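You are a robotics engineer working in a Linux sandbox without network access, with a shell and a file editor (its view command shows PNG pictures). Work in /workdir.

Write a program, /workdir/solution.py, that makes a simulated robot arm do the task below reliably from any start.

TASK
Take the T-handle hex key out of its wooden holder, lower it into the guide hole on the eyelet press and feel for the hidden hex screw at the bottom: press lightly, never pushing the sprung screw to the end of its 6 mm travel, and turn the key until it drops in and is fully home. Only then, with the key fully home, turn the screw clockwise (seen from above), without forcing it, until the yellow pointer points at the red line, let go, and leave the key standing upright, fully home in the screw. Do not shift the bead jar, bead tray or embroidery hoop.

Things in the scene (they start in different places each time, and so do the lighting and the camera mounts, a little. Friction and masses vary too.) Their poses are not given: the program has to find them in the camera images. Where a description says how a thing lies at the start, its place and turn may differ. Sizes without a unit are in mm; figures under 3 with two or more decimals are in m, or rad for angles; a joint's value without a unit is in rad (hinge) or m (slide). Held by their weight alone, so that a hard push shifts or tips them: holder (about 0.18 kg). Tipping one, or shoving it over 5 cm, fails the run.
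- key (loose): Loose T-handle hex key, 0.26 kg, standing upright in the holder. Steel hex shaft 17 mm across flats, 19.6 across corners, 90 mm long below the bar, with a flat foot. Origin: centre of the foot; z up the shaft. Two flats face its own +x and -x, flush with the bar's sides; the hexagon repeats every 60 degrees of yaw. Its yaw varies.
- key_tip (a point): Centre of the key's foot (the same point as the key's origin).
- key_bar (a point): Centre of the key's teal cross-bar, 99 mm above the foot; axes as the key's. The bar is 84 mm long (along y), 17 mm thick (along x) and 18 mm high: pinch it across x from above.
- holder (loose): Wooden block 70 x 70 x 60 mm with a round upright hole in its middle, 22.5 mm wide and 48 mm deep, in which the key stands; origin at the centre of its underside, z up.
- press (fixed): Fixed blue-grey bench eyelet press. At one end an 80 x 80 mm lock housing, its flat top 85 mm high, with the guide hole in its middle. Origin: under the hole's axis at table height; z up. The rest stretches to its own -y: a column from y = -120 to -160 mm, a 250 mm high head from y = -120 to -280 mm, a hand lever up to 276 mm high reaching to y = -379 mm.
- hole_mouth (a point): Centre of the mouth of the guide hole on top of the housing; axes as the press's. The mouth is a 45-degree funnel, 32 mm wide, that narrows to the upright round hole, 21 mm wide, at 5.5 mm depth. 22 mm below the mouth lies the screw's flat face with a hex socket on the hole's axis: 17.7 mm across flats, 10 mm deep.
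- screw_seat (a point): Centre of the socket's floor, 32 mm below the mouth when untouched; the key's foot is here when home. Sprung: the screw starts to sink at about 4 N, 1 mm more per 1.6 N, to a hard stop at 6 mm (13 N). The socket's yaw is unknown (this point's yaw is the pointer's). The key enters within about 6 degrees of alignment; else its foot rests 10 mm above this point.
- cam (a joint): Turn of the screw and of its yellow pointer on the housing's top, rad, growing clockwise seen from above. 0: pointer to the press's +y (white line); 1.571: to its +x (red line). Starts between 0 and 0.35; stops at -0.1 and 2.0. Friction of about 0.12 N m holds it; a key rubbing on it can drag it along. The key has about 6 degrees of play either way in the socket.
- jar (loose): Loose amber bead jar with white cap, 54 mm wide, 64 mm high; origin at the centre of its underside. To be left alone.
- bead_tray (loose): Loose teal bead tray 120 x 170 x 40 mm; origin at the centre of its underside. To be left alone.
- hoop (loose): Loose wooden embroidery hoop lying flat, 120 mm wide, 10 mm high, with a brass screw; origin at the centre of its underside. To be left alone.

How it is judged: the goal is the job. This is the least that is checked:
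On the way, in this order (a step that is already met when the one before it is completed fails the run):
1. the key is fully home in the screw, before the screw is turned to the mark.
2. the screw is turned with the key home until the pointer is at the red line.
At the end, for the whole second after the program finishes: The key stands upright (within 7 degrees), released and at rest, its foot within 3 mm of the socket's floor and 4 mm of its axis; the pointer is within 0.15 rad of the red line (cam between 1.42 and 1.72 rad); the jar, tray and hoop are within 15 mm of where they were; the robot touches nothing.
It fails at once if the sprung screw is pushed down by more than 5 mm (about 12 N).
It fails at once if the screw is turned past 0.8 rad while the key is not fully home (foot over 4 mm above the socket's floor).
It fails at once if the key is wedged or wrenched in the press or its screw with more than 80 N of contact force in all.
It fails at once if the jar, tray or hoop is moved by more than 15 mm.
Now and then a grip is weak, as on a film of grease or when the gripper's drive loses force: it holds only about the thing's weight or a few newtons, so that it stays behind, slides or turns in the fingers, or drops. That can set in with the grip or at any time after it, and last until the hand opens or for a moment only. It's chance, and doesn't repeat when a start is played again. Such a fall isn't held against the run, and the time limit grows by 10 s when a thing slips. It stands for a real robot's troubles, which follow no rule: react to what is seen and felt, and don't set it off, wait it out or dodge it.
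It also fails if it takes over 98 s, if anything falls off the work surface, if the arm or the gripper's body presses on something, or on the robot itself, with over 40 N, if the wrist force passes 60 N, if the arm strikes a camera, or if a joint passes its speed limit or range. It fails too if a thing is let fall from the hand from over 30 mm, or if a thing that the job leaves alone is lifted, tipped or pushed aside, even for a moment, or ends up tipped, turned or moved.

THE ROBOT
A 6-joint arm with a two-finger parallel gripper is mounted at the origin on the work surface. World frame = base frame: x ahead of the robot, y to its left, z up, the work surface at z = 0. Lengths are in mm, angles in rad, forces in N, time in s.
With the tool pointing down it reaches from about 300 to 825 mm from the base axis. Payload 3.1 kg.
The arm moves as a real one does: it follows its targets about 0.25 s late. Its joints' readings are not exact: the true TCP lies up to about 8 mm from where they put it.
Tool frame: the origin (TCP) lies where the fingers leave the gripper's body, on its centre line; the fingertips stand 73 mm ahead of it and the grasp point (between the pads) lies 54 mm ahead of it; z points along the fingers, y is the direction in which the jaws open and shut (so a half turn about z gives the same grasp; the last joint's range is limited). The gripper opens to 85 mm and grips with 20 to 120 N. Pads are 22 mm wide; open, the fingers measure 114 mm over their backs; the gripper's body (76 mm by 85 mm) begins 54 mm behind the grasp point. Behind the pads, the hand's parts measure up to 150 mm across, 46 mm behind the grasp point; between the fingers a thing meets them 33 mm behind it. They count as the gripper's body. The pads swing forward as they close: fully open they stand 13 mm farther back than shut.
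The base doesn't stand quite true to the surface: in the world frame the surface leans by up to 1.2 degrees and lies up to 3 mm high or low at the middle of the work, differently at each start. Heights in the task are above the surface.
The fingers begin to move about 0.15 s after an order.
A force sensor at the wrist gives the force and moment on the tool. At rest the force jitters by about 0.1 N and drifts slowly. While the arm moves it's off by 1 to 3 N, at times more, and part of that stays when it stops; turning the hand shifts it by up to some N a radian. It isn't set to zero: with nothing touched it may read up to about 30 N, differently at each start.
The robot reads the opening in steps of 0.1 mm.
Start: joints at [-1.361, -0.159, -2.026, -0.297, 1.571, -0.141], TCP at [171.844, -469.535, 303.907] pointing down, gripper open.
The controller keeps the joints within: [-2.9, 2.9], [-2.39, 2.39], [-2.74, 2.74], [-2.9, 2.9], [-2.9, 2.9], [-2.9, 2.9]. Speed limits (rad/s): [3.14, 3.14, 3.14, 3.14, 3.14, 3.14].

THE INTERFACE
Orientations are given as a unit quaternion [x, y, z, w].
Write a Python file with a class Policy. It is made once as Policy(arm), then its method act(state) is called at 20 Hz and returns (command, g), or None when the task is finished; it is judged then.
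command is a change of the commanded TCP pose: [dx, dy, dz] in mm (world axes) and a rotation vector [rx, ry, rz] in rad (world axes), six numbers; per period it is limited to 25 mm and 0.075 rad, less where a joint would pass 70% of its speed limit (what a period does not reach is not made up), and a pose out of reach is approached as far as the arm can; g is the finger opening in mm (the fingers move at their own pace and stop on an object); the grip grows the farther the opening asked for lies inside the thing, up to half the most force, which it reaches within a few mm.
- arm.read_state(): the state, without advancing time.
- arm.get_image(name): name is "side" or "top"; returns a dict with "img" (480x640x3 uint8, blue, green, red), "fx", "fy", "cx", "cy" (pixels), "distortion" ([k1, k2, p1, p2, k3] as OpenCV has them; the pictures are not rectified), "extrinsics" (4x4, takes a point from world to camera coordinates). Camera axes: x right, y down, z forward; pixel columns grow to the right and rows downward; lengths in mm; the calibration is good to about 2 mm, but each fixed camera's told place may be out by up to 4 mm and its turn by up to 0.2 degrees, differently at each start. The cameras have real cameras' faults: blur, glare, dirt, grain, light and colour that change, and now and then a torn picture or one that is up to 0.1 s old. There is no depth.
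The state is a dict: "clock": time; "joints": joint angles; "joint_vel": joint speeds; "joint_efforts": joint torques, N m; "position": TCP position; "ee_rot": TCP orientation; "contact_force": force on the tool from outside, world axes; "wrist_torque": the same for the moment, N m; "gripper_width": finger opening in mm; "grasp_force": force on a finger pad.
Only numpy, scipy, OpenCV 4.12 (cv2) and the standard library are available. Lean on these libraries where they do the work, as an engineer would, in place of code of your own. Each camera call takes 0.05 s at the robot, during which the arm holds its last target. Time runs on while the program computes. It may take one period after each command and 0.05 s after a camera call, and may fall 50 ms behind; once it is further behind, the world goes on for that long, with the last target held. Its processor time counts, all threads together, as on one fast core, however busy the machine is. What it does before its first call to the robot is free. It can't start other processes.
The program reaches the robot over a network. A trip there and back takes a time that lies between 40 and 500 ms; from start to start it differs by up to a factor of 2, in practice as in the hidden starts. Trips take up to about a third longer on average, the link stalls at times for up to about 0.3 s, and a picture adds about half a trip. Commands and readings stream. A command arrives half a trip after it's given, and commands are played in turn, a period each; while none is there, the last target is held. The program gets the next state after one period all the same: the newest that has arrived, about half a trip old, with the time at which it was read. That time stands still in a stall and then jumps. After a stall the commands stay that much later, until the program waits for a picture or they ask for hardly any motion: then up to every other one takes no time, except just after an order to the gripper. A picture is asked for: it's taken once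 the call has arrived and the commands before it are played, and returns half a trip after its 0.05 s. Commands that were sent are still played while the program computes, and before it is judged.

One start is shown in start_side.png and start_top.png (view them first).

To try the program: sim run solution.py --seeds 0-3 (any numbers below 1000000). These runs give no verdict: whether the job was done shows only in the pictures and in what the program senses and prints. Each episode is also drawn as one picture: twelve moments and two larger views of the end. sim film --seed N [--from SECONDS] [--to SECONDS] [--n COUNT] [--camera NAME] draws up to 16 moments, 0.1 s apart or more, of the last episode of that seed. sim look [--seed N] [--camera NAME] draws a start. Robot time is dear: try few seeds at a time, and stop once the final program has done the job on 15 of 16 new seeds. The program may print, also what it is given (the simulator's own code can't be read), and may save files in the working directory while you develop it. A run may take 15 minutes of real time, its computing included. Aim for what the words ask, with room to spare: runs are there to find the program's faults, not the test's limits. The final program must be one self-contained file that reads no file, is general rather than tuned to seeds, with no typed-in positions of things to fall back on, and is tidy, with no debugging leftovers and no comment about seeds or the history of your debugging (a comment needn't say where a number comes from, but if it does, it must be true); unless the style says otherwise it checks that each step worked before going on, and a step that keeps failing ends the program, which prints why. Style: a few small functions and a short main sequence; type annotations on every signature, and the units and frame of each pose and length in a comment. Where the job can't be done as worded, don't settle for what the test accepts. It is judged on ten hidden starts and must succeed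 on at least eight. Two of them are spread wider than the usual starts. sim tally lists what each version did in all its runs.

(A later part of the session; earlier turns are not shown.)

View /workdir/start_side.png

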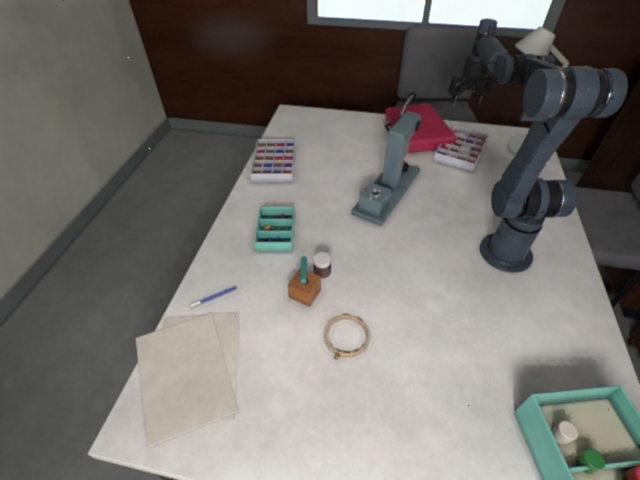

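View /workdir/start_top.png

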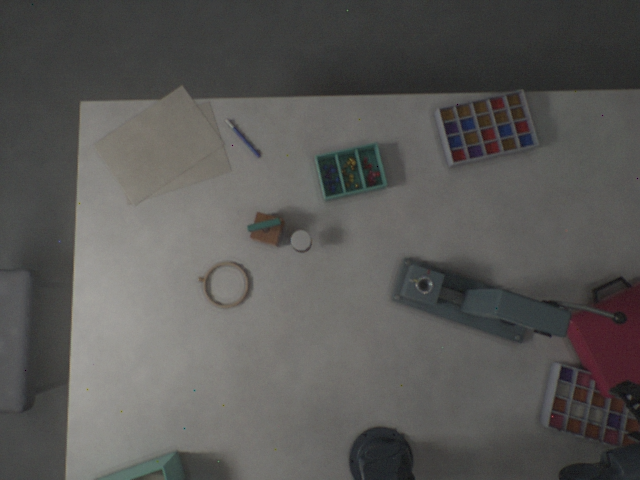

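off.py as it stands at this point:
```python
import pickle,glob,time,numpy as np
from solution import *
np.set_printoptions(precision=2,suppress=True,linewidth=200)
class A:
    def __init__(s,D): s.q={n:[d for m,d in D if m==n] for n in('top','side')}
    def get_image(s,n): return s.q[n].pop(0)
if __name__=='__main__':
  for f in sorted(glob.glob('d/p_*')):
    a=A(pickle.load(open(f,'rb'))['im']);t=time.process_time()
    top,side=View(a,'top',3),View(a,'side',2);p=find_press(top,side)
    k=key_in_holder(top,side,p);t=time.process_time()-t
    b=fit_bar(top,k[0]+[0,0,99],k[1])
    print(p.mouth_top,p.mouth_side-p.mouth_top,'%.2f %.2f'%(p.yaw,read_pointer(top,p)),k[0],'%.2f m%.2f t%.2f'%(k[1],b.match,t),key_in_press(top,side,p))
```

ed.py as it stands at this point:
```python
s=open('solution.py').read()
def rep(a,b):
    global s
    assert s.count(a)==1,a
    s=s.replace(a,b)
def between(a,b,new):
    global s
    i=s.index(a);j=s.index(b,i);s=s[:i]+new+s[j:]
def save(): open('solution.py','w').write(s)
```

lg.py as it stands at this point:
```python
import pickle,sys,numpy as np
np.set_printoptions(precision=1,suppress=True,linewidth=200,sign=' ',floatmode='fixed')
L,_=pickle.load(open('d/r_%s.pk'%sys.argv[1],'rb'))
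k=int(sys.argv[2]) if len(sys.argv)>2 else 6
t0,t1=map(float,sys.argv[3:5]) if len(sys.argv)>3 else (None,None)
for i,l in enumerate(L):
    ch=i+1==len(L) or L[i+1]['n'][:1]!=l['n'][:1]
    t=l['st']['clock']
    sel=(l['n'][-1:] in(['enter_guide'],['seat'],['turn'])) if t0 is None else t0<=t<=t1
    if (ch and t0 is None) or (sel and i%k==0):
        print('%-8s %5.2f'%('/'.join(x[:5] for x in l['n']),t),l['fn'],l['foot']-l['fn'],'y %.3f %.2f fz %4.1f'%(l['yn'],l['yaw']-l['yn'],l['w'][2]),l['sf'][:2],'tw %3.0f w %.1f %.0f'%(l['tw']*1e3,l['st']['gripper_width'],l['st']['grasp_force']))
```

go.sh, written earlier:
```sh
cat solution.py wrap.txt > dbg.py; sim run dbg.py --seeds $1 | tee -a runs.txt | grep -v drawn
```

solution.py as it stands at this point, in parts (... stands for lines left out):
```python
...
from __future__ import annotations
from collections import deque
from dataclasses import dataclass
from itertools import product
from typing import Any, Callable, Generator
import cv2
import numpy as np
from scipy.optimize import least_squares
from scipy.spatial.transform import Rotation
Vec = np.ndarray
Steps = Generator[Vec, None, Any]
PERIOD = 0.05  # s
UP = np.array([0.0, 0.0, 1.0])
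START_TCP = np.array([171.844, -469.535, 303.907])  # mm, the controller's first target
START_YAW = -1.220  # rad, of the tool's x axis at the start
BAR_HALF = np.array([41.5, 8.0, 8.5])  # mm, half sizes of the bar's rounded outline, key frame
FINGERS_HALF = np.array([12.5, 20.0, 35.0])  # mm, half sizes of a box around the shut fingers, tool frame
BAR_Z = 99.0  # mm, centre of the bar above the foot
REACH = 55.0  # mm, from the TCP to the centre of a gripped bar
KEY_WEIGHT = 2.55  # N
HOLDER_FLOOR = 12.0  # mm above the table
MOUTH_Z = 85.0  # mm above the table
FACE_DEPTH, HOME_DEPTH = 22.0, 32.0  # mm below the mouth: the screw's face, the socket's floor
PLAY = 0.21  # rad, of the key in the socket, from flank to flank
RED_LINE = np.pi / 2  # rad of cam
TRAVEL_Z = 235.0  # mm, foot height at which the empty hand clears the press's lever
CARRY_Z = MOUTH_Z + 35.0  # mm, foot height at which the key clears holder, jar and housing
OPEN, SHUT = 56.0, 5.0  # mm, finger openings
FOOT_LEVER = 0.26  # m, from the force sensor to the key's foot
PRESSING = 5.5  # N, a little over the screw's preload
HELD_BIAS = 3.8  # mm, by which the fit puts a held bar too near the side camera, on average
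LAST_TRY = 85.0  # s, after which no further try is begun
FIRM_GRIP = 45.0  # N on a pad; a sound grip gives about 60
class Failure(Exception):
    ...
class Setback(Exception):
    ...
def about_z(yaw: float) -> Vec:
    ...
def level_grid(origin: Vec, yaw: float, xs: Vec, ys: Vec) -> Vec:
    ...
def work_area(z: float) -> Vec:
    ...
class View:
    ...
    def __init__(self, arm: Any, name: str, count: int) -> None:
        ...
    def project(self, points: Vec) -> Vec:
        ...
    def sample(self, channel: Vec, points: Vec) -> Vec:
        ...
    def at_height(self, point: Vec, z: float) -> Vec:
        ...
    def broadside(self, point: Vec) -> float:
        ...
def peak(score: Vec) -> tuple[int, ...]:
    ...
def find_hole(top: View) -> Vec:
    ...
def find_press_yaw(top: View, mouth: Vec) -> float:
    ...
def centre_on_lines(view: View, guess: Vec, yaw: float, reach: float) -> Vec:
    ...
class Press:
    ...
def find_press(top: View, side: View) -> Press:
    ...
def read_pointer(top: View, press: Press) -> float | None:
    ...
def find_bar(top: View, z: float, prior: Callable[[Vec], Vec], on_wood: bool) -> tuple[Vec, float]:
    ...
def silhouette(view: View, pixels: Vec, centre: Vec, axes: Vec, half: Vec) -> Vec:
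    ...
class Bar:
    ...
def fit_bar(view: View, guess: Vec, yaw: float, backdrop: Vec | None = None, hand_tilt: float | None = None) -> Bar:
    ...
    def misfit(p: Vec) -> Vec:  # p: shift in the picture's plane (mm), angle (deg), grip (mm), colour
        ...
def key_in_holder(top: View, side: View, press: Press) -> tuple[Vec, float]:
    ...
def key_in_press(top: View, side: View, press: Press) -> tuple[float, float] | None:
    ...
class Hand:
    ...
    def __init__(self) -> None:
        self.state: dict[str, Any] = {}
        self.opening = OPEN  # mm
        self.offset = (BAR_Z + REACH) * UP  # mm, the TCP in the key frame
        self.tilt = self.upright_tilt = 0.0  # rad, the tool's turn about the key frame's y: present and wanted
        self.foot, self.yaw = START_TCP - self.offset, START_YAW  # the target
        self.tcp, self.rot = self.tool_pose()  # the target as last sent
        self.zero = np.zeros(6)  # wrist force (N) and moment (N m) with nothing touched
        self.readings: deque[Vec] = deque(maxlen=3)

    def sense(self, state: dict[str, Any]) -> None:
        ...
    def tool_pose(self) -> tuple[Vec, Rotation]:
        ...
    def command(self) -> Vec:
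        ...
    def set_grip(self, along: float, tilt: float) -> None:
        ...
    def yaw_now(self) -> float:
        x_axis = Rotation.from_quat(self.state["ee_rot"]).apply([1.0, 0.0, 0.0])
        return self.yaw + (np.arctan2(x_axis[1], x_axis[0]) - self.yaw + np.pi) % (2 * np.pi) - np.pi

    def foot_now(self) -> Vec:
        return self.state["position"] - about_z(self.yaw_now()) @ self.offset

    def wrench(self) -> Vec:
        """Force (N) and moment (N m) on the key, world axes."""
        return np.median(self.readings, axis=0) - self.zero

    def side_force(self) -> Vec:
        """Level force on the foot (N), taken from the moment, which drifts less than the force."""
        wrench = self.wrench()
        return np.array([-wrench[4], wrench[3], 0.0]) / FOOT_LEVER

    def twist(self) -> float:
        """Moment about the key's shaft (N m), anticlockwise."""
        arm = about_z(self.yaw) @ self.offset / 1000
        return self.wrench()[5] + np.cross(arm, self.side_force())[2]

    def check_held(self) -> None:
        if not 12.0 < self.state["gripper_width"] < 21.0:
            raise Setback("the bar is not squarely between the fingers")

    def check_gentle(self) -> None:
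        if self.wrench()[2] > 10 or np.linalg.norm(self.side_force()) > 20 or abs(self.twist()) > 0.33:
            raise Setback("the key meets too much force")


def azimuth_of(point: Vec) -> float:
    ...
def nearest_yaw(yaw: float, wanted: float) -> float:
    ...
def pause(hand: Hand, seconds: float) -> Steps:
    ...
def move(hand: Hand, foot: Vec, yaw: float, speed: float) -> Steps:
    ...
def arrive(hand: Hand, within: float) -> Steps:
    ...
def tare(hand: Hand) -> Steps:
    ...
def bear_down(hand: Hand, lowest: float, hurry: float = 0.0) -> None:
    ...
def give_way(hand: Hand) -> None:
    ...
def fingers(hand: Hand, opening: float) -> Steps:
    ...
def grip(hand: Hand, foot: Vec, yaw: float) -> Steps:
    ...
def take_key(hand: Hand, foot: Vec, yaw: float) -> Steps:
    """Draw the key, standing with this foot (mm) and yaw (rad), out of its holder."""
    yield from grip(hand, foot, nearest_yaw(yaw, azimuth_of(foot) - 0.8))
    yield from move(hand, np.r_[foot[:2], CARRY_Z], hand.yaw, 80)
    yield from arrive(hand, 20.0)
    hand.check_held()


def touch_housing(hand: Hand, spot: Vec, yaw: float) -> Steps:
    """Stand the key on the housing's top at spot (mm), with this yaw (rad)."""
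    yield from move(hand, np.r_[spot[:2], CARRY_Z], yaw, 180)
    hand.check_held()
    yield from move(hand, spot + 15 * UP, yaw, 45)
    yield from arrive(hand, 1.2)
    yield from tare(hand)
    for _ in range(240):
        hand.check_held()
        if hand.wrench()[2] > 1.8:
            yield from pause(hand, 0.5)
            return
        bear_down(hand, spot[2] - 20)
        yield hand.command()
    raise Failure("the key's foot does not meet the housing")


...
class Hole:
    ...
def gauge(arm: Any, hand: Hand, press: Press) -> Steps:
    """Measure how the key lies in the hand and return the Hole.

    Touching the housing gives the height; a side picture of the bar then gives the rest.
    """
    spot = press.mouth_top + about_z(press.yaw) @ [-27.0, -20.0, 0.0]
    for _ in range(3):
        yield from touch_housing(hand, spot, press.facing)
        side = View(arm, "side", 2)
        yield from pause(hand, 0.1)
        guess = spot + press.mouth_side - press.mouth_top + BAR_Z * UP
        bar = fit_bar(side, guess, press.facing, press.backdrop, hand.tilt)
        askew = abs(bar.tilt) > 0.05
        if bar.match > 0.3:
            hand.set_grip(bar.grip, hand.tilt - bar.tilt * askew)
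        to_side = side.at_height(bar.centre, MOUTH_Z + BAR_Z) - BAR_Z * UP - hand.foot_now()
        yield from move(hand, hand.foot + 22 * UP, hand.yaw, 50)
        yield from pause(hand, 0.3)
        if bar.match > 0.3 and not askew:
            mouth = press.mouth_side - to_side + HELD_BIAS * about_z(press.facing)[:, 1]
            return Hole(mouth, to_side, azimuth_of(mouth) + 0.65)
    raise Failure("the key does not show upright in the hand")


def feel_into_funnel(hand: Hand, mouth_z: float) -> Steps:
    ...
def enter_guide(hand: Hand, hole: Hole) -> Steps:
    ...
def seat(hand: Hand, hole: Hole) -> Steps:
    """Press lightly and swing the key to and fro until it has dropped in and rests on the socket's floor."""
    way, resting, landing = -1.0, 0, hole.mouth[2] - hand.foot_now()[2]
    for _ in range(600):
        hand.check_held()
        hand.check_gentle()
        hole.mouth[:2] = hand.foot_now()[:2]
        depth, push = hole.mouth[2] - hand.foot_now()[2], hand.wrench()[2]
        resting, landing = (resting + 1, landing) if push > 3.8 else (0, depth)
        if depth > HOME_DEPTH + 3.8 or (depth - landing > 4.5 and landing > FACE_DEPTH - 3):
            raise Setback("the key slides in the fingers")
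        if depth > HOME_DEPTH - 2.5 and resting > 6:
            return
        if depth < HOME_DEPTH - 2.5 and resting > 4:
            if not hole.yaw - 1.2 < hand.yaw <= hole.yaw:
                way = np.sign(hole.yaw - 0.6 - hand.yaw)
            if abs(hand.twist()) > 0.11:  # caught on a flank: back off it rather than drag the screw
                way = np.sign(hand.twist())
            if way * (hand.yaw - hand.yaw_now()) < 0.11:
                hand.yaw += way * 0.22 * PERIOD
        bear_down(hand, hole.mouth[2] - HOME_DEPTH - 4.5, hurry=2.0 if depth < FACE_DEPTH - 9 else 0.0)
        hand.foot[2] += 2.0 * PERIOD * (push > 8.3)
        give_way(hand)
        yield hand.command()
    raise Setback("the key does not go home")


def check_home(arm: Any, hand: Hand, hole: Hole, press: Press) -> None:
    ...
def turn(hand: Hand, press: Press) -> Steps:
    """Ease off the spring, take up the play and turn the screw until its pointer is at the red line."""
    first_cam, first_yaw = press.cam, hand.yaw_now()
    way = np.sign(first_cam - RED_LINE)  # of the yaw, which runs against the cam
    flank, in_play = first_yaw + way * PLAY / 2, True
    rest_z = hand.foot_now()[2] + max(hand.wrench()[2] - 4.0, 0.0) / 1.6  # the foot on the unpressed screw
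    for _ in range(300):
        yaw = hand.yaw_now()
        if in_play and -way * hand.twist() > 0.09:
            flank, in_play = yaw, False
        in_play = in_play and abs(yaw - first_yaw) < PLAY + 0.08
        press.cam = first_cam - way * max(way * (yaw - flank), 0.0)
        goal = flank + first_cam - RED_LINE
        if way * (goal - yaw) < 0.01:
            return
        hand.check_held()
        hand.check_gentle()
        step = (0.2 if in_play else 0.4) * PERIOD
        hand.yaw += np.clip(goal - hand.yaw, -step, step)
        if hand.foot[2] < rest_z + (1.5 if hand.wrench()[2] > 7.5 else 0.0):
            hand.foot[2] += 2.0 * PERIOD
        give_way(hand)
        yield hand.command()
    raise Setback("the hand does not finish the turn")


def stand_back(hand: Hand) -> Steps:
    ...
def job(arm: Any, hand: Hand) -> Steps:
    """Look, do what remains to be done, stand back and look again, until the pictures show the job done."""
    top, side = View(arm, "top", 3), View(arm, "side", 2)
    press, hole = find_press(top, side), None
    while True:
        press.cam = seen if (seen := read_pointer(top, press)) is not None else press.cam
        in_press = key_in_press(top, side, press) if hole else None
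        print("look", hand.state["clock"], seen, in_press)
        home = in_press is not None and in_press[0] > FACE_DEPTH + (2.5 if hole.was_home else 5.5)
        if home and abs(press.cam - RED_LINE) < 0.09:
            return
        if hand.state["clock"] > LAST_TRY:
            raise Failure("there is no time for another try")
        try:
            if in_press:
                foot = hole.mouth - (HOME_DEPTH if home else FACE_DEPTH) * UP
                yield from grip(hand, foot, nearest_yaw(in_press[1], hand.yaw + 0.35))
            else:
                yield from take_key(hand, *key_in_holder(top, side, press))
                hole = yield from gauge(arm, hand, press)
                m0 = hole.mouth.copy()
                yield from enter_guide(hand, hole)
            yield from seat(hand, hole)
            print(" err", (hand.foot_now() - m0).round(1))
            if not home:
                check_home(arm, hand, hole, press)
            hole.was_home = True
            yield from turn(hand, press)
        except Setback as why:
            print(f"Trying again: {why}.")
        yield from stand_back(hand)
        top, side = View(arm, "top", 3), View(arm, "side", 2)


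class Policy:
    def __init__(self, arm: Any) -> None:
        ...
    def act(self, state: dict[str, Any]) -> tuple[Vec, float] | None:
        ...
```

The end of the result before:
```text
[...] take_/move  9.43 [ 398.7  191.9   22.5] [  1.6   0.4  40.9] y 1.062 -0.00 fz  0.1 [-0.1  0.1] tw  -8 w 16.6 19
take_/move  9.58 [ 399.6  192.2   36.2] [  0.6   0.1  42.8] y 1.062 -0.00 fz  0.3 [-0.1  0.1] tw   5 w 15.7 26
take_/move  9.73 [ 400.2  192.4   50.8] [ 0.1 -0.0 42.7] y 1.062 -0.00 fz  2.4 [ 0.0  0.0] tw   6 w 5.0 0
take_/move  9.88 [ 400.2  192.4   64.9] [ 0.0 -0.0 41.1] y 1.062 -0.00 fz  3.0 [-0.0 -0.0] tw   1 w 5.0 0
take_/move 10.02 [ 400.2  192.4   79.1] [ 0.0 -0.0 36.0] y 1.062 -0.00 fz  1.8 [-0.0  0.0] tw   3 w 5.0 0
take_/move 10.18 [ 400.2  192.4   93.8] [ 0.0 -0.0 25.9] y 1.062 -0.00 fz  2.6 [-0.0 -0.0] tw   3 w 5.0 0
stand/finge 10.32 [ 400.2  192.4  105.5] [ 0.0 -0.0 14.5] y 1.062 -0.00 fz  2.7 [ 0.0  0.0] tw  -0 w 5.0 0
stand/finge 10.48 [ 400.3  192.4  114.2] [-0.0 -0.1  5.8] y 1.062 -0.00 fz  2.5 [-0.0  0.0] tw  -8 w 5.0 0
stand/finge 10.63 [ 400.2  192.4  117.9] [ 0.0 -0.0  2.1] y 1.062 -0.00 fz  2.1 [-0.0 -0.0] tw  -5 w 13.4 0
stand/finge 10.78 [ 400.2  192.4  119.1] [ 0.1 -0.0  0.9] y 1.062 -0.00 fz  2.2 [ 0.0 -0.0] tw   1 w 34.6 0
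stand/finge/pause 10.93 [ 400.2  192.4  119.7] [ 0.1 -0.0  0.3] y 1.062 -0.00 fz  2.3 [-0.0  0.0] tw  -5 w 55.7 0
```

```bash
cd /workdir; cat > var.py <<'E'
import pickle,sys,itertools,glob
from off import *
T=[]
for fn in sorted(glob.glob('d/r_*')):
    L,P=pickle.load(open(fn,'rb'))
    G=[(k,[(c,d) for _,c,d in g]) for k,g in itertools.groupby(P,lambda x:x[0])]
    a=A(G[0][1]);top,side=View(a,'top',3),View(a,'side',2);p=find_press(top,side)
    k,g=[x for x in G if L[x[0]]['n'][:1]==['gauge']][0];v=View(A(g),'side',2);st=L[k+1]['st']
    i=[j for j,l in enumerate(L) if l['n'][:1]==['seat'] and l['w'][2]>3][0];e=L[i]
    b=fit_bar(v,L[k]['fn']+99*UP,p.facing,p.backdrop,0.)
    c=v.at_height(b.centre,184);ax=about_z(p.facing)[:,0]
    us=np.arange(-30,30.1,.5);zs=np.arange(-99,-25,2.)
    pts=c+us[None,:,None]*ax+zs[:,None,None]*UP
    def feat(w):
        g=w.sample(w.grey,pts)+.1;return np.stack([np.log(g)*.4,w.sample(w.warm,pts)/g])
    f,f0=feat(v),feat(side)
    d=f-f0
    ed=np.linalg.norm(np.gradient(f,axis=2),axis=0)-np.linalg.norm(np.gradient(f0,axis=2),axis=0)*.7
    e2=np.linalg.norm(np.gradient(d,axis=2),axis=0)
    res=[]
    for E in(ed,e2):
      for sl in (slice(0,14),slice(14,30),slice(0,30)):
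        pr=cv2.GaussianBlur(E[sl].mean(0)[None],(0,0),2)[0];sc=np.sqrt(np.maximum(pr[:-38],0)*np.maximum(pr[38:],0));u=us[19:-19];m=abs(u)<9
        res.append(u[m][sc[m].argmax()])
    W=d[1,:30].mean(0);k2=np.where(abs(np.arange(-15,15.1,.5))<=9.6,1.,-39/22);r=np.correlate(W,k2,'valid');res.append(us[30:-30][r.argmax()])
    m=st['position']-b.grip*ax+p.mouth_side-c
    true=e['st']['position']-b.grip*about_z(e['yn'])[:,0]+e['sf']/5
    print(fn[4:15],'want %.1f'%(-(true-m)@ax/np.cos(e['yn']-p.facing)),'a %.1f t %.1f'%(b.grip,np.degrees(b.tilt)),np.array(res),'y %.1f'%(true-m)[1])
    raw=cv2.remap(g[0][1]['img'],v.project(pts).astype(np.float32),None,cv2.INTER_CUBIC)[::-1]
    raw=cv2.resize(raw,(242,296));cv2.line(raw,(121,0),(121,296),(0,0,255));T.append(raw)
T+=[T[0]*0]*(-len(T)%7);cv2.imwrite('m.png',np.vstack([np.hstack(T[i:i+7]) for i in range(0,len(T),7)]))
E
python3 var.py
```

View /workdir/m.png

```text
15748354330 want -1.4 a 0.4 t -0.0 [-1.  -0.5 -1.  -1.5 -0.5 -0.5 -1. ] y 3.6
15766644947 want -0.5 a 5.9 t 1.9 [-2.  -1.5 -2.  -1.5 -1.5 -1.5 -2.5] y 5.1
15798364085 want -0.7 a -3.1 t -0.0 [ 1.   2.   1.5  1.  -0.5  1.   2.5] y 1.5
15968530462 want 1.7 a 0.6 t 2.5 [1.  2.5 1.5 1.  0.  0.5 2.5] y 4.1
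15969148379 want 0.0 a 5.2 t 0.8 [-1.5 -1.5 -1.5 -0.5 -1.5 -1.5 -1. ] y 6.0
15997152153 want -3.4 a -3.1 t 0.7 [-0.5  0.   0.  -1.  -2.5 -1.5 -1. ] y 1.8
16042536211 want -0.6 a 5.8 t 1.7 [-2.  -1.5 -1.5 -1.5 -1.  -1.5 -2.5] y 5.2
16369394605 want -1.9 a -0.7 t -0.5 [-6.5 -3.5 -3.5 -6.5 -4.  -6.  -6.5] y 5.6
16374978980 want -0.1 a 5.7 t -0.5 [-2.5 -1.  -1.   0.5 -1.  -1.  -1. ] y 4.2
16379907138 want 0.2 a 5.7 t 1.9 [-2.5 -1.5 -2.  -2.  -1.  -1.5 -2.5] y 5.1
16434583870 want -3.8 a -2.4 t 1.5 [-0.5  0.5  0.  -0.5 -2.5 -1.   2.5] y 1.8
16439894379 want 0.5 a 7.5 t 2.0 [-3.   4.5  1.5 -3.5  2.   1.   0.5] y 2.6
16459290682 want 6.9 a 5.0 t 3.0 [-1.  -4.  -4.  -4.5 -1.5 -4.5 -4.5] y 1.2
```

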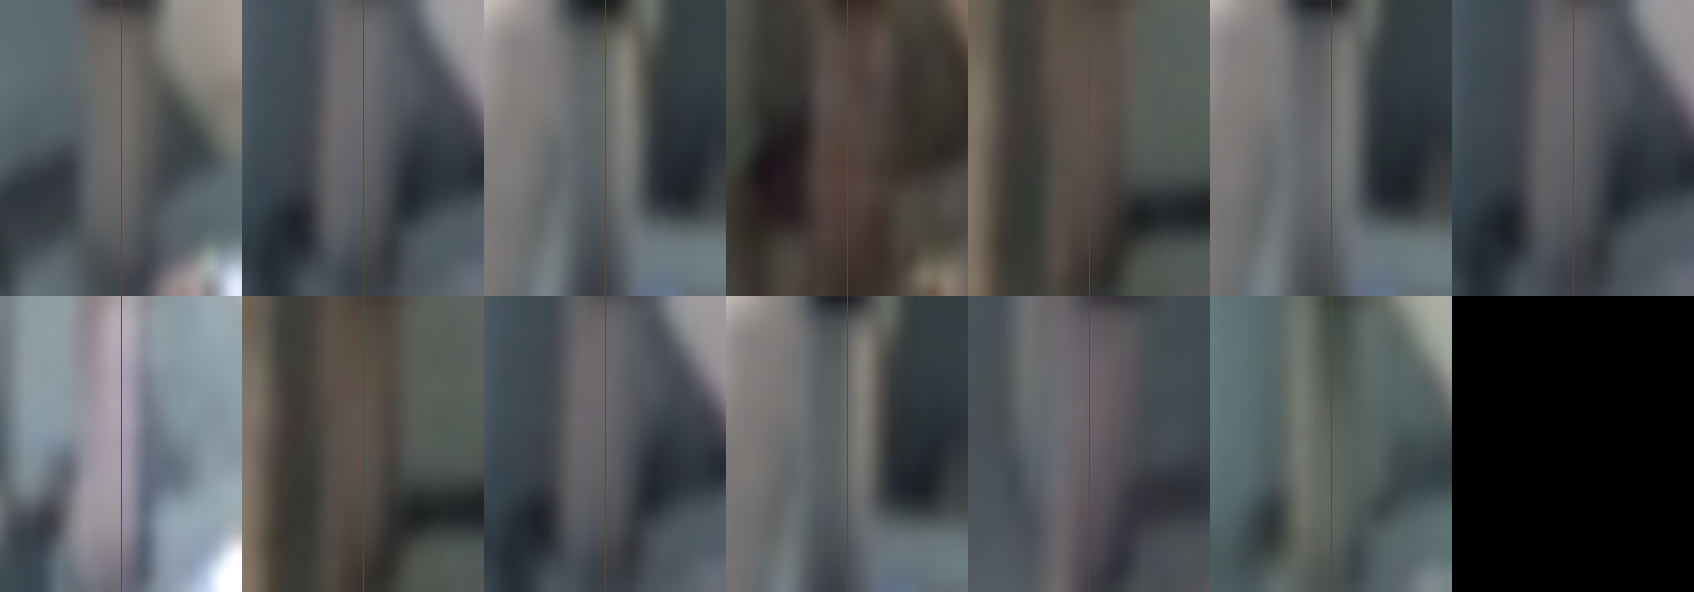

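```bash
cd /workdir; python3 - <<'E'
from ed import *
rep('''        self.readings: deque[Vec] = deque(maxlen=3)
''','''        self.readings: deque[Vec] = deque(maxlen=13)  # the latest raw forces and moments
''')
rep('''    def wrench(self) -> Vec:
        """Force (N) and moment (N m) on the key, world axes."""
        return np.median(self.readings, axis=0) - self.zero
''','''    def wrench(self) -> Vec:
        """Force (N) and moment (N m) on the key, world axes."""
        return np.median(np.array(self.readings)[-3:], axis=0) - self.zero
''')
between("    def twist(self)","    def check_held",'''    def twist_rise(self) -> float:
        """Growth, in half a second, of the anticlockwise moment about the shaft (N m); its zero drifts too much."""
        readings = np.array(self.readings)
        change = np.median(readings[-3:] - readings[:3], axis=0)
        offset = about_z(self.yaw) @ self.offset / 1000  # m
        return change[5] + offset[:2] @ change[3:5] / FOOT_LEVER

''')
rep("if self.wrench()[2] > 10 or np.linalg.norm(self.side_force()) > 20 or abs(self.twist()) > 0.33:","if self.wrench()[2] > 9.5 or np.linalg.norm(self.side_force()) > 20 or abs(self.twist_rise()) > 0.3:")
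rep("-way * hand.twist() > 0.09","-way * hand.twist_rise() > 0.06")
rep('''            if abs(hand.twist()) > 0.11:  # caught on a flank: back off it rather than drag the screw
                way = np.sign(hand.twist())
''','')
rep("way, resting, landing = -1.0, 0, hole.mouth[2] - hand.foot_now()[2]\n",
    "way, resting = -1.0, 0\n    landing = hole.mouth[2] - hand.foot_now()[2]  # mm, the depth at which the foot last began to press\n    floor = HOME_DEPTH - 2.5  # mm, the depth beyond which a pressing foot is taken to be home\n")
rep("if depth > HOME_DEPTH - 2.5 and resting > 6:","if depth > floor and resting > 6:")
rep("        if depth < HOME_DEPTH - 2.5 and resting > 4:\n","        if depth < floor and resting > 4:\n            floor = min(floor, depth + 6) if resting > 14 else floor\n")
rep("abs(bar.tilt) > 0.05","abs(bar.tilt) > 0.08")
between("def grip(","def touch_housing",'''def reach_for(hand: Hand, foot: Vec, yaw: float) -> Steps:
    """Bring the open hand down around the bar of the key that stands with this foot (mm) and yaw (rad)."""
    yield from move(hand, np.r_[hand.foot[:2], TRAVEL_Z], hand.yaw, 200)
    yield from move(hand, np.r_[foot[:2], TRAVEL_Z], yaw, 330)
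    yield from move(hand, foot + 45 * UP, yaw, 200)
    yield from arrive(hand, 4.0)
    yield from move(hand, foot, yaw, 70)
    yield from arrive(hand, 1.2)
    yield from tare(hand)
    hand.zero[2] -= KEY_WEIGHT


def pinch(hand: Hand, lift: float) -> Steps:
    """Grip the bar and lift the key by so many mm; if the grip is weak, set it down and grip afresh."""
    foot = hand.foot
    for _ in range(3):
        yield from fingers(hand, SHUT)
        hand.check_held()
        if lift and hand.state["grasp_force"] > FIRM_GRIP:
            yield from move(hand, foot + lift * UP, hand.yaw, 60)
            yield from arrive(hand, lift / 2)
        if hand.state["grasp_force"] > FIRM_GRIP:
            return
        hand.check_held()
        yield from move(hand, foot + 3 * UP * (hand.foot[2] > foot[2]), hand.yaw, 60)
        yield from arrive(hand, 4.0)
        yield from fingers(hand, OPEN)
        yield from move(hand, foot, hand.yaw, 60)
    raise Setback("the grip stays weak")


def take_key(hand: Hand, foot: Vec, yaw: float) -> Steps:
    """Draw the key, standing with this foot (mm) and yaw (rad), out of its holder."""
    yield from reach_for(hand, foot, nearest_yaw(yaw, azimuth_of(foot) - 0.8))
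    yield from pinch(hand, lift=25.0)
    yield from move(hand, np.r_[foot[:2], CARRY_Z], hand.yaw, 90)
    yield from arrive(hand, 20.0)
    hand.check_held()


''')
rep("yield from grip(hand, foot, nearest_yaw(in_press[1], hand.yaw + 0.35))\n","yield from reach_for(hand, foot, nearest_yaw(in_press[1], hand.yaw + 0.35))\n                yield from pinch(hand, lift=0.0)\n")
rep("if hand.foot[2] < rest_z + (1.5 if hand.wrench()[2] > 7.5 else 0.0):","if hand.foot[2] < rest_z + (2.0 if hand.wrench()[2] > 7.5 else 0.0):")
save()
w=open('wrap.txt').read().replace("tw=h.twist()","tw=h.twist_rise() if len(h.readings)>3 else 0")
open('wrap.txt','w').write(w)
E
cat > fp.py <<'E'
import pickle,itertools,glob
from off import *
import solution
for fn in sorted(glob.glob('d/r_*')):
    L,P=pickle.load(open(fn,'rb'))
    G=[(k,[(c,d) for _,c,d in g]) for k,g in itertools.groupby(P,lambda x:x[0])]
    a=A(G[0][1]);top,side=View(a,'top',3),View(a,'side',2);p=find_press(top,side)
    a=A(G[-1][1]);t,s=View(a,'top',3),View(a,'side',1)
    try: print(key_in_holder(t,s,p),p.mouth_top,key_in_press(top,side,p))
    except Failure as e: print(e,key_in_press(top,side,p))
E
python3 fp.py; bash go.sh 8-15 | grep -v "fit \|peaks\|printed"
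```

```text
the key stands neither in its holder nor in the press None
the key stands neither in its holder nor in the press None
the key stands neither in its holder nor in the press None
the key stands neither in its holder nor in the press None
the key stands neither in its holder nor in the press None
the key stands neither in its holder nor in the press None
the key stands neither in its holder nor in the press None
the key stands neither in its holder nor in the press None
the key stands neither in its holder nor in the press None
the key stands neither in its holder nor in the press None
the key stands neither in its holder nor in the press None
the key stands neither in its holder nor in the press None
the key stands neither in its holder nor in the press None
seed 8: ran (38.73 s, 0.42 s of it while the program computed)
    look 0.0 0.12000000000000044 None
     err [ -0.7  -2.9 -33.5]
     rise -4.807567319096362
    look 36.4333 1.5900000000000016 (np.float64(30.0), np.float64(2.1809185738789707))
    Done: the key is home and the pointer is at the red line.
    max fz 7.5 side 7.0 tw 0.11 q6 1.69
    seat 23.2-28.4 swing 0.14
    turn dz -0.8 0.6 fz 7.5
    log 16650781202
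seed 9: ran (43.8 s, 0.62 s of it while the program computed)
    look 0.0 0.3000000000000006 None
     err [  1.7  -3.8 -33.5]
     rise -1.4111354296780896
    look 41.2333 1.5600000000000018 (np.float64(32.25), np.float64(1.9659619385680493))
    Done: the key is home and the pointer is at the red line.
    max fz 8.4 side 9.3 tw 0.12 q6 0.81
    seat 28.2-33.3 swing 0.26
    turn dz -1.2 0.2 fz 8.4
    log 16657424458
seed 10: ran (43.02 s, 0.68 s of it while the program computed)
    look 0.0 0.060000000000000386 None
     err [  0.8  -2.1 -33.7]
     rise -2.6984750607369827
    look 40.65 1.5600000000000018 (np.float64(33.0), np.float64(1.371032459835038))
    Done: the key is home and the pointer is at the red line.
    max fz 8.8 side 4.3 tw 0.11 q6 2.22
    seat 24.5-32.2 swing 0.78
    turn dz -1.7 1.1 fz 8.8
    log 16663609024
seed 11: ran (50.27 s, 0.75 s of it while the program computed)
    look 0.0 0.3300000000000006 None
     err [ -2.   -2.7 -32.4]
     rise -1.3643853614392762
    look 36.0833 1.4700000000000015 (np.float64(33.5), np.float64(2.0234584406527474))
     err [ -1.7  -2.6 -33.1]
    look 47.6 1.5700000000000016 (np.float64(36.75), np.float64(1.9192451336886471))
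    Done: the key is home and the pointer is at the red line.
    max fz 7.1 side 6.4 tw 0.11 q6 0.97
    seat 23.3-42.9 swing 1.42
    turn dz -1.6 0.9 fz 6.9
    log 16671169655
seed 12: ran (41.48 s, 0.64 s of it while the program computed)
    look 0.0 0.0700000000000004 None
     err [ -1.5  -0.4 -33.1]
     rise -2.4357634435252233
    look 39.225 1.5500000000000016 (np.float64(31.25), np.float64(2.2547349803643875))
    Done: the key is home and the pointer is at the red line.
    max fz 7.6 side 7.4 tw 0.13 q6 2.12
    seat 26.4-31.0 swing 0.25
    turn dz -0.8 0.6 fz 7.6
    log 16720358192
seed 13: ran (42.18 s, 0.84 s of it while the program computed)
    look 0.0 0.34000000000000064 None
    Trying again: the key meets too much force.
    look 39.5583 0.34000000000000064 None
    Stopped: the key stands neither in its holder nor in the press.
    max fz 9.5 side 5.1 tw 0.05 q6 0.77
    seat 26.4-36.2 swing 1.64
    log 16731111429
seed 14: ran (63.43 s, 0.92 s of it while the program computed)
    look 0.0 0.1900000000000005 None
     err [  6.9   3.1 -31.3]
     rise 1.8565916692974882
    Trying again: the key meets too much force.
    look 49.95 1.4000000000000017 (np.float64(29.75), np.float64(2.1224482683567527))
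     err [  4.7  -2.2 -32.7]
    look 60.8167 1.5500000000000016 (np.float64(30.25), np.float64(1.9922142312834576))
    Done: the key is home and the pointer is at the red line.
    max fz 9.2 side 13.8 tw 0.24 q6 1.15
    seat 37.8-56.1 swing 1.39
    turn dz -2.6 0.0 fz 9.2
    log 16779643385
seed 15: ran (45.28 s, 0.58 s of it while the program computed)
    look 0.0 0.060000000000000386 None
     err [  3.4   3.2 -33.3]
     rise -2.944113235825799
    look 43.0333 1.5300000000000016 (np.float64(34.75), np.float64(1.3985352476516224))
    Done: the key is home and the pointer is at the red line.
    max fz 8.5 side 8.2 tw 0.11 q6 1.59
    seat 27.0-34.5 swing 0.81
    turn dz -1.1 0.0 fz 8.5
    log 16752833565
8 run
```

```bash
cd /workdir; grep -A16 "^seed 13: ran" runs.txt; grep -A22 "^seed 14: ran" runs.txt | grep fit; python3 lg.py 16731111429 10 15 38; echo; python3 lg.py 16779643385 12 20 48; echo;  python3 lg.py 16671169655 4 27 31; ls pics | tail -12
```

```text
seed 13: ran (42.18 s, 0.84 s of it while the program computed)
  peaks (forces smoothed over 0.04 s; joint_speed as a share of its limit): {'wrist_N': 8.59, 'joint_speed': 0.31}
  printed:
    look 0.0 0.34000000000000064 None
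     fit [ 2.  -1.4  0.2] yaw 2.595 tilt 0.0 grip 0.0 match 0.84
     fit [-0.6 -1.6  1.3] yaw 0.197 tilt 2.0 grip 7.5 match 0.82
    Trying again: the key meets too much force.
     fit [-0.3  0.3 -0. ] yaw 2.792 tilt 0.0 grip 0.0 match 0.77
     fit [ 1.4 -3.6  3.6] yaw 2.951 tilt 0.0 grip 0.0 match 0.87
    look 39.5583 0.34000000000000064 None
     fit [36.7 -5.3  4.5] yaw 0.207 tilt 0.0 grip 0.0 match 0.04
    Stopped: the key stands neither in its holder nor in the press.
    max fz 9.5 side 5.1 tw 0.05 q6 0.77
    seat 26.4-36.2 swing 1.64
    log 16731111429
seed 14: ran (63.43 s, 0.92 s of it while the program computed)
  peaks (forces smoothed over 0.04 s; joint_speed as a share of its limit): {'wrist_N': 16.06, 'joint_speed': 0.33}
     fit [ 0.7 -2.   0.1] yaw 2.239 tilt 0.0 grip 0.0 match 0.89
     fit [-3.8 -1.   0.2] yaw 0.114 tilt -5.2 grip -0.1 match 0.81
     fit [-4.8 -1.3  0.2] yaw 0.114 tilt 0.7 grip 1.9 match 0.80
     fit [ 1.  -0.9  1.1] yaw 0.268 tilt 2.2 grip -1.1 match 0.81
     fit [0.2 0.4 0. ] yaw 2.122 tilt 0.0 grip -0.0 match 0.89
     fit [-0.5 -1.1  1. ] yaw 2.134 tilt 0.0 grip 0.0 match 0.91
     fit [0.4 0.6 0. ] yaw 1.992 tilt 0.0 grip 0.0 match 0.89
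     fit [-0.5 -0.9  0.7] yaw 1.990 tilt 0.0 grip 0.0 match 0.89
gauge/touch/move 15.09 [ 591.9 -134.0  123.5] [  0.6 -11.3 -14.6] y 0.158 0.04 fz -0.7 [-0.0 -0.3] tw -11 w 16.0 61
gauge/touch/arriv 15.59 [ 594.1 -146.0  114.9] [ -1.6   0.7 -14.9] y 0.195 0.00 fz  0.6 [ 0.1 -0.2] tw -10 w 16.0 61
gauge/touch/tare 16.09 [ 592.7 -145.5  100.7] [-0.2  0.1 -0.7] y 0.197 0.00 fz -0.1 [-0.0 -0.2] tw  16 w 16.0 61
gauge/touch 16.59 [ 592.6 -145.5   99.5] [-0.1  0.1 -2.2] y 0.197 0.00 fz  0.2 [-0.0 -0.0] tw  -6 w 16.0 61
gauge/touch 17.09 [ 592.6 -145.5   96.4] [-0.1  0.1 -2.2] y 0.197 0.00 fz  0.1 [-0.0 -0.0] tw   7 w 16.0 61
gauge/touch 17.59 [ 592.6 -145.5   93.4] [-0.1  0.1 -2.2] y 0.197 0.00 fz  0.1 [-0.0 -0.0] tw  -4 w 16.0 61
gauge/touch 18.06 [ 592.6 -145.5   90.6] [-0.1  0.1 -2.1] y 0.197 0.00 fz  0.4 [-0.0 -0.0] tw  -0 w 16.0 61
gauge/touch 18.59 [ 592.5 -145.8   87.8] [ 0.0  0.4 -2.2] y 0.196 0.00 fz -0.1 [ 0.0 -0.0] tw  -2 w 16.0 61
gauge/touch 19.08 [ 592.5 -145.8   85.0] [-0.0  0.4 -2.2] y 0.196 0.00 fz  0.1 [-0.0 -0.0] tw   4 w 16.0 61
gauge/touch 19.59 [ 592.6 -145.9   82.5] [-0.1  0.5 -2.1] y 0.196 0.00 fz  1.2 [-0.2  0.1] tw   4 w 16.0 61
gauge/touch/pause 20.09 [ 593.1 -146.0   82.4] [-0.6  0.7 -2.0] y 0.196 0.00 fz  9.3 [-2.0  0.8] tw -11 w 16.0 62
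gauge/move 20.91 [ 585.8 -147.5   82.4] [-0.7  0.7 12.8] y 0.196 0.00 fz  9.5 [-2.1  0.8] tw   2 w 16.0 62
gauge/pause 21.42 [ 584.7 -147.1   96.2] [ 0.5  0.3  6.2] y 0.196 0.00 fz  0.3 [ 0.1 -0.1] tw  -4 w 16.0 61
enter/move 21.92 [ 585.1 -147.3  102.1] [18.0 13.1 -2.1] y 0.196 0.15 fz -0.1 [-0.0 -0.0] tw  -4 w 16.0 61
enter/move 22.42 [ 598.6 -137.6  102.4] [16.6 12.5 -6.8] y 0.310 0.14 fz  0.2 [-0.0 -0.1] tw   0 w 16.0 61
enter/arriv 22.92 [ 614.4 -123.1   96.3] [  0.9  -1.9 -10.9] y 0.446 0.00 fz  0.2 [ 0.1 -0.1] tw  26 w 16.0 61
enter/arriv 23.42 [ 616.2 -123.6   87.1] [-1.0 -1.5 -1.7] y 0.452 -0.00 fz -0.5 [ 0.0 -0.1] tw   6 w 16.0 61
enter/feel_ 23.92 [ 615.3 -125.3   85.5] [-0.1  0.2 -2.2] y 0.449 0.00 fz  0.0 [-0.0  0.0] tw -10 w 16.0 61
enter/feel_ 24.42 [ 615.3 -125.3   83.3] [-0.1  0.2 -2.2] y 0.449 0.00 fz  0.0 [ 0.0 -0.0] tw   5 w 16.0 61
enter/feel_ 24.92 [ 615.3 -125.3   80.2] [-0.1  0.2 -2.2] y 0.449 0.00 fz  0.2 [ 0.0 -0.0] tw  -7 w 16.0 61
enter/feel_ 25.42 [ 615.3 -125.3   77.2] [-0.1  0.2 -2.2] y 0.449 0.00 fz  0.1 [ 0.0 -0.0] tw  12 w 16.0 61
enter/feel_ 25.92 [ 615.3 -125.3   74.2] [-0.1  0.2 -2.1] y 0.449 0.00 fz  0.3 [ 0.0 -0.0] tw -11 w 16.0 61
seat     26.42 [ 615.3 -125.3   71.2] [-0.1  0.2 -4.2] y 0.449 0.00 fz  0.1 [ 0.1 -0.0] tw   0 w 16.0 61
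seat     26.89 [ 615.3 -125.3   66.6] [-0.0  0.2 -2.2] y 0.449 0.00 fz -0.1 [ 0.1 -0.1] tw  -1 w 16.0 61
seat     27.42 [ 615.3 -125.3   64.3] [-0.1  0.2 -2.1] y 0.449 0.00 fz  0.3 [ 0.1 -0.0] tw   7 w 16.0 61
seat     27.92 [ 615.3 -125.3   61.9] [-0.1  0.2 -2.2] y 0.449 0.00 fz  0.2 [ 0.1 -0.1] tw  -9 w 16.0 61
seat     28.42 [ 615.5 -125.3   60.1] [-0.3  0.3 -2.0] y 0.449 0.00 fz  1.9 [-0.4  0.2] tw   5 w 16.0 61
seat     28.92 [ 615.6 -125.4   58.8] [-0.3  0.3 -1.1] y 0.449 -0.04 fz  5.3 [-0.2  0.1] tw   2 w 16.0 61
seat     29.42 [ 615.4 -125.2   57.9] [-0.1  0.1 -0.2] y 0.383 -0.09 fz  6.4 [ 0.4 -0.4] tw   4 w 16.0 62
seat     29.92 [ 615.0 -125.4   57.4] [ 0.4  0.3  0.2] y 0.273 -0.09 fz  7.7 [ 2.5 -0.9] tw  -7 w 16.0 62
seat     30.42 [ 614.8 -125.5   57.0] [ 1.0  0.2  1.0] y 0.162 -0.09 fz  8.4 [ 4.0 -1.4] tw  -6 w 16.0 62
seat     30.92 [ 614.9 -125.7   56.9] [ 1.4  0.2  1.8] y 0.054 -0.09 fz  7.5 [ 4.3 -1.6] tw  13 w 16.0 62
seat     31.42 [ 616.0 -126.1   58.0] [ 0.7  0.5  0.8] y -0.058 -0.09 fz  6.6 [ 1.3 -1.1] tw -25 w 16.0 62
seat     31.92 [ 616.4 -126.5   58.4] [ 0.3  0.9 -1.1] y -0.169 -0.09 fz  5.5 [ 0.1 -0.7] tw  -1 w 16.0 62
seat     32.42 [ 616.5 -126.5   57.6] [ 0.2  0.9 -0.3] y -0.279 -0.09 fz  6.8 [ 0.1 -0.6] tw   3 w 16.0 62
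seat     32.92 [ 617.1 -126.6   58.0] [-0.5  1.0 -0.7] y -0.389 -0.09 fz  7.0 [-1.2 -0.0] tw  19 w 16.0 62
seat     33.42 [ 617.2 -126.0   57.7] [-0.6  0.4 -0.4] y -0.498 -0.09 fz  7.1 [ 0.3 -0.4] tw  18 w 16.0 62
seat     33.92 [ 616.9 -126.4   56.9] [-0.3  0.8  0.5] y -0.609 -0.09 fz  8.8 [-0.2 -0.1] tw  14 w 16.0 62
seat     34.42 [ 616.9 -126.7   56.6] [-0.4  1.1  1.9] y -0.719 0.00 fz  8.8 [-0.4 -0.0] tw  24 w 16.0 62
seat     34.92 [ 616.9 -126.8   56.6] [-0.3  1.2  2.9] y -0.699 0.09 fz  8.7 [ 0.4  0.4] tw -29 w 16.0 62
seat     35.42 [ 616.6 -127.0   56.7] [-0.0  1.3  3.8] y -0.593 0.10 fz  8.7 [ 0.7  0.2] tw -29 w 16.0 62
seat     35.92 [ 616.1 -127.1   56.5] [ 0.5  1.5  5.0] y -0.484 0.10 fz  9.4 [ 2.1 -0.2] tw -15 w 16.0 62
stand/finge 36.41 [ 615.8 -127.3   56.4] [ 1.0  1.6  5.6] y -0.377 0.05 fz  9.1 [ 3.1  0.0] tw -28 w 16.0 62
stand/finge/pause 36.91 [ 616.3 -125.9   60.1] [ 0.5  0.3  1.9] y -0.335 0.00 fz  2.2 [ 0.0  0.2] tw  14 w 56.0 0
stand/move 37.41 [ 623.7 -128.1   68.6] [  0.1   0.1  58.5] y -0.332 0.00 fz  1.8 [-0.0  0.2] tw   6 w 56.0 0
stand/move 37.92 [ 624.9 -128.5  150.0] [-1.0  0.4 72.2] y -0.332 0.00 fz  2.9 [-0.0  0.2] tw  -1 w 56.0 0

gauge/touch/pause 20.50 [ 501.5 -183.6   87.2] [-0.7  0.4 -2.1] y 0.114 0.00 fz  8.7 [-1.6  0.9] tw   5 w 15.9 62
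gauge/move 21.52 [ 496.8 -184.2   87.4] [-0.8  0.4  7.6] y 0.114 -0.00 fz 10.1 [-1.8  1.1] tw  -0 w 15.9 62
gauge/pause 22.12 [ 493.8 -184.6   94.5] [  2.2   0.8  12.8] y 0.113 0.00 fz -0.3 [ 0.3 -0.0] tw  -1 w 15.9 61
gauge/touch/move 22.73 [ 499.0 -183.5  114.8] [ 1.8  0.2 -1.4] y 0.114 -0.00 fz -0.4 [ 0.5  0.1] tw  13 w 15.9 61
gauge/touch/arriv 23.32 [ 501.4 -183.6  106.9] [-0.5  0.3 -6.9] y 0.114 0.00 fz -0.6 [ 0.4  0.1] tw -17 w 15.9 61
gauge/touch 23.93 [ 500.9 -183.3  100.2] [-0.1  0.1 -2.2] y 0.114 0.00 fz  0.1 [ 0.0 -0.0] tw -10 w 15.9 61
gauge/touch 24.52 [ 500.8 -183.4   97.5] [ 0.0  0.2 -2.2] y 0.114 0.00 fz  0.2 [ 0.0  0.0] tw  -9 w 15.9 61
gauge/touch 25.12 [ 500.8 -183.4   94.1] [ 0.0  0.2 -2.2] y 0.114 0.00 fz -0.1 [ 0.0 -0.0] tw  -7 w 15.9 61
gauge/touch 25.71 [ 500.8 -183.4   90.9] [ 0.0  0.2 -2.2] y 0.114 0.00 fz  0.0 [-0.0  0.0] tw  14 w 15.9 61
gauge/touch 26.32 [ 500.8 -183.4   87.5] [ 0.0  0.2 -2.2] y 0.114 0.00 fz  0.0 [-0.0 -0.0] tw  -7 w 15.9 61
gauge/touch/pause 26.92 [ 501.6 -183.5   87.0] [-0.7  0.2 -1.9] y 0.114 -0.00 fz  9.5 [-2.3  0.7] tw -22 w 15.9 62
gauge/move 27.92 [ 499.5 -183.7   87.0] [-0.7  0.2 15.1] y 0.114 -0.00 fz 10.1 [-2.6  0.8] tw   1 w 15.9 62
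enter/move 28.51 [ 498.7 -182.9  104.3] [ 1.0  0.5  2.6] y 0.115 0.01 fz  0.0 [ 0.0  0.0] tw   1 w 15.9 61
enter/move 29.11 [ 505.8 -174.2  107.2] [15.8 18.0 -3.8] y 0.188 0.15 fz -0.1 [-0.1 -0.0] tw   1 w 15.9 61
enter/move 29.72 [ 524.0 -153.3  102.4] [  0.7   1.2 -11.1] y 0.359 0.01 fz  0.2 [-0.0  0.2] tw  -6 w 15.9 61
enter/arriv 30.31 [ 525.2 -152.4   91.3] [-0.4  0.2 -1.4] y 0.368 0.00 fz -0.1 [-0.0  0.1] tw   3 w 15.9 61
enter/feel_ 30.91 [ 524.8 -152.2   90.0] [-0.1  0.1 -2.2] y 0.368 0.00 fz -0.0 [ 0.0  0.0] tw  -4 w 15.9 61
enter/feel_ 31.52 [ 524.8 -152.1   86.4] [-0.0  0.0 -2.2] y 0.368 0.00 fz  0.1 [ 0.0 -0.0] tw   2 w 15.9 61
enter/feel_ 32.12 [ 525.5 -152.0   85.1] [-0.7 -0.1 -1.5] y 0.368 -0.00 fz  6.9 [-0.2  0.3] tw -10 w 15.9 62
enter/feel_ 32.72 [ 526.0 -149.6   83.1] [-0.8 -2.5 -1.1] y 0.372 -0.00 fz  5.6 [ 4.5  1.8] tw -20 w 15.9 62
enter/feel_ 33.32 [ 526.2 -150.2   82.8] [-0.4 -1.5 -0.8] y 0.372 -0.00 fz  7.6 [ 4.8  2.0] tw   4 w 15.9 62
enter/feel_ 33.92 [ 526.4 -150.3   82.4] [ 0.2 -1.2 -0.5] y 0.372 -0.00 fz  9.7 [ 5.8  1.7] tw  22 w 15.9 62
enter/feel_ 34.52 [ 526.7 -150.3   81.9] [ 0.9 -0.9  0.1] y 0.372 -0.00 fz 12.2 [ 6.7  1.9] tw  -7 w 15.9 62
enter/feel_ 35.12 [ 527.4 -150.4   81.5] [ 1.3 -0.3  0.4] y 0.372 -0.00 fz 11.7 [ 6.1  3.1] tw -46 w 15.9 62
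enter/feel_ 35.72 [ 528.0 -150.6   81.2] [ 1.6  0.4  0.8] y 0.371 -0.00 fz 11.8 [ 5.2  4.1] tw -17 w 15.9 62
enter/feel_ 36.31 [ 528.7 -150.3   80.8] [ 1.7  0.7  1.1] y 0.371 -0.00 fz 10.6 [ 4.8  3.1] tw  17 w 15.9 62
enter/feel_ 36.92 [ 529.1 -149.8   80.1] [ 2.0  0.7  1.9] y 0.371 -0.00 fz  8.5 [ 5.1  2.5] tw  17 w 15.9 62
enter/feel_ 37.52 [ 529.5 -149.6   79.2] [ 2.4  0.7 -1.1] y 0.371 -0.00 fz  5.7 [ 5.9  1.6] tw  33 w 15.9 62
seat     38.12 [ 531.1 -149.9   73.4] [ 1.8  1.3 -3.0] y 0.369 -0.00 fz  0.7 [ 3.4  1.7] tw -47 w 15.9 61
seat     38.71 [ 532.5 -149.0   68.8] [ 0.4  0.5 -2.1] y 0.368 0.00 fz  0.5 [-1.1  0.0] tw   5 w 15.9 61
seat     39.31 [ 532.5 -149.2   65.6] [ 0.1  0.6 -2.1] y 0.367 0.00 fz  0.7 [-2.8  0.6] tw -16 w 15.9 61
seat     39.92 [ 532.6 -148.9   63.4] [-0.5  0.5 -1.2] y 0.368 0.00 fz  4.8 [-4.9  1.3] tw -42 w 15.9 61
seat     40.51 [ 532.0 -149.0   62.0] [-0.5  0.7 -1.6] y 0.334 -0.07 fz  2.8 [-2.8  0.6] tw  28 w 15.9 61
seat     41.11 [ 531.4 -149.5   60.1] [ 0.0  1.2 -1.9] y 0.268 0.00 fz  1.6 [ 1.2 -1.1] tw  50 w 15.9 61
seat     41.72 [ 531.4 -148.9   57.8] [ 0.4  0.3 -1.6] y 0.268 0.00 fz  3.1 [ 2.0 -3.4] tw  42 w 15.9 61
turn     42.31 [ 531.7 -149.0   55.7] [ 0.1 -0.2 -0.9] y 0.268 -0.01 fz  5.6 [-1.0 -4.3] tw -19 w 15.9 62
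turn     43.40 [ 531.8 -148.7   54.9] [-0.5 -1.1  1.1] y 0.219 -0.09 fz  6.3 [-3.4 -5.8] tw  99 w 15.9 62
turn     44.00 [ 530.9 -149.2   54.8] [ 0.4 -2.0  1.9] y 0.052 -0.16 fz  4.0 [  3.7 -10.7] tw 221 w 15.9 63
turn     44.59 [ 530.9 -151.0   55.4] [ 0.9 -1.7  1.3] y -0.183 -0.17 fz  3.9 [  3.4 -11.7] tw  16 w 15.9 63
turn     45.20 [ 531.0 -152.4   55.2] [ 1.1 -1.7  1.5] y -0.379 -0.21 fz  5.0 [  1.3 -12.0] tw -18 w 15.9 63
turn     45.80 [ 531.0 -154.2   55.0] [ 1.1 -1.5  1.7] y -0.610 -0.22 fz  5.2 [ -1.1 -12.2] tw   7 w 15.9 63
turn     46.39 [ 531.3 -156.2   54.5] [ 0.3 -0.8  2.2] y -0.847 -0.22 fz  7.3 [ -7.8 -10.7] tw  36 w 15.9 63
stand/finge 47.00 [ 530.6 -157.5   52.5] [ 0.7  0.0  4.6] y -1.090 -0.07 fz  9.4 [ -9.8 -10.1] tw  51 w 15.9 64
stand/move 47.60 [ 534.2 -162.5   56.1] [-0.3 -1.3  4.1] y -1.158 -0.00 fz  2.9 [-0.5 -0.4] tw -500 w 56.0 0

seat     27.12 [ 473.9 -175.5   60.5] [ 0.2 -1.0 -2.1] y 0.064 -0.02 fz  0.4 [ 1.5  0.2] tw -21 w 15.7 61
seat     27.32 [ 474.1 -175.9   59.3] [-0.1 -0.6 -2.1] y 0.052 -0.00 fz  0.7 [-0.2  2.5] tw  -0 w 15.7 61
seat     27.53 [ 474.2 -176.0   58.2] [-0.1 -0.3 -2.0] y 0.049 -0.00 fz  0.8 [-0.3  3.6] tw  -2 w 15.7 61
seat     27.73 [ 474.1 -176.1   57.2] [-0.1 -0.1 -2.0] y 0.048 -0.00 fz  1.0 [-0.5  4.0] tw   3 w 15.7 61
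seat     27.93 [ 474.1 -176.1   56.2] [-0.1  0.2 -2.0] y 0.048 -0.00 fz  1.1 [-0.4  4.7] tw   2 w 15.7 61
seat     28.12 [ 474.1 -176.1   55.2] [-0.0  0.4 -1.9] y 0.048 0.00 fz  1.4 [-0.2  4.9] tw   2 w 15.7 61
seat     28.33 [ 474.2 -176.1   54.8] [-0.2  0.7 -1.6] y 0.047 0.00 fz  4.5 [-1.6  5.9] tw   2 w 15.7 62
seat     28.52 [ 474.2 -176.1   54.3] [-0.3  1.0 -1.2] y 0.047 0.00 fz  5.1 [-1.8  6.0] tw  -4 w 15.7 62
turn     29.13 [ 474.1 -176.0   54.1] [-0.3  1.3 -0.5] y 0.046 -0.04 fz  5.5 [-1.5  5.7] tw  10 w 15.7 62
turn     29.35 [ 474.1 -176.0   54.1] [-0.3  1.5 -0.2] y 0.035 -0.07 fz  5.3 [-1.3  5.6] tw  13 w 15.7 62
turn     29.54 [ 474.1 -175.8   54.1] [-0.4  1.6  0.2] y 0.006 -0.10 fz  5.7 [-1.2  5.2] tw  67 w 15.7 62
turn     29.74 [ 474.0 -175.6   54.1] [-0.5  1.6  0.6] y -0.033 -0.14 fz  5.2 [-1.5  5.1] tw  54 w 15.7 62
turn     29.94 [ 474.0 -175.2   54.1] [-0.5  1.6  1.0] y -0.090 -0.16 fz  5.7 [-1.7  5.1] tw  60 w 15.7 62
turn     30.15 [ 474.0 -174.9   54.1] [-0.6  1.5  1.0] y -0.167 -0.16 fz  5.6 [-1.5  4.6] tw  72 w 15.7 62
turn     30.34 [ 474.1 -174.5   54.2] [-0.7  1.3  1.0] y -0.242 -0.17 fz  5.5 [-1.5  4.0] tw  64 w 15.7 62
turn     30.55 [ 474.2 -174.2   54.2] [-0.9  1.2  1.0] y -0.325 -0.17 fz  5.4 [-1.5  3.5] tw -12 w 15.7 62
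turn     30.75 [ 474.2 -174.1   54.2] [-1.0  1.3  1.0] y -0.405 -0.17 fz  5.5 [-1.2  4.0] tw   2 w 15.7 62
turn     30.95 [ 474.3 -174.0   54.2] [-1.1  1.4  1.0] y -0.485 -0.17 fz  5.5 [-1.3  4.1] tw   4 w 15.7 62
film_27_5.png
film_27_6.png
film_27_7.png
film_35_10.png
film_35_11.png
film_35_12.png
film_35_13.png
film_35_14.png
film_35_15.png
film_35_8.png
film_35_9.png
look_1.png
```

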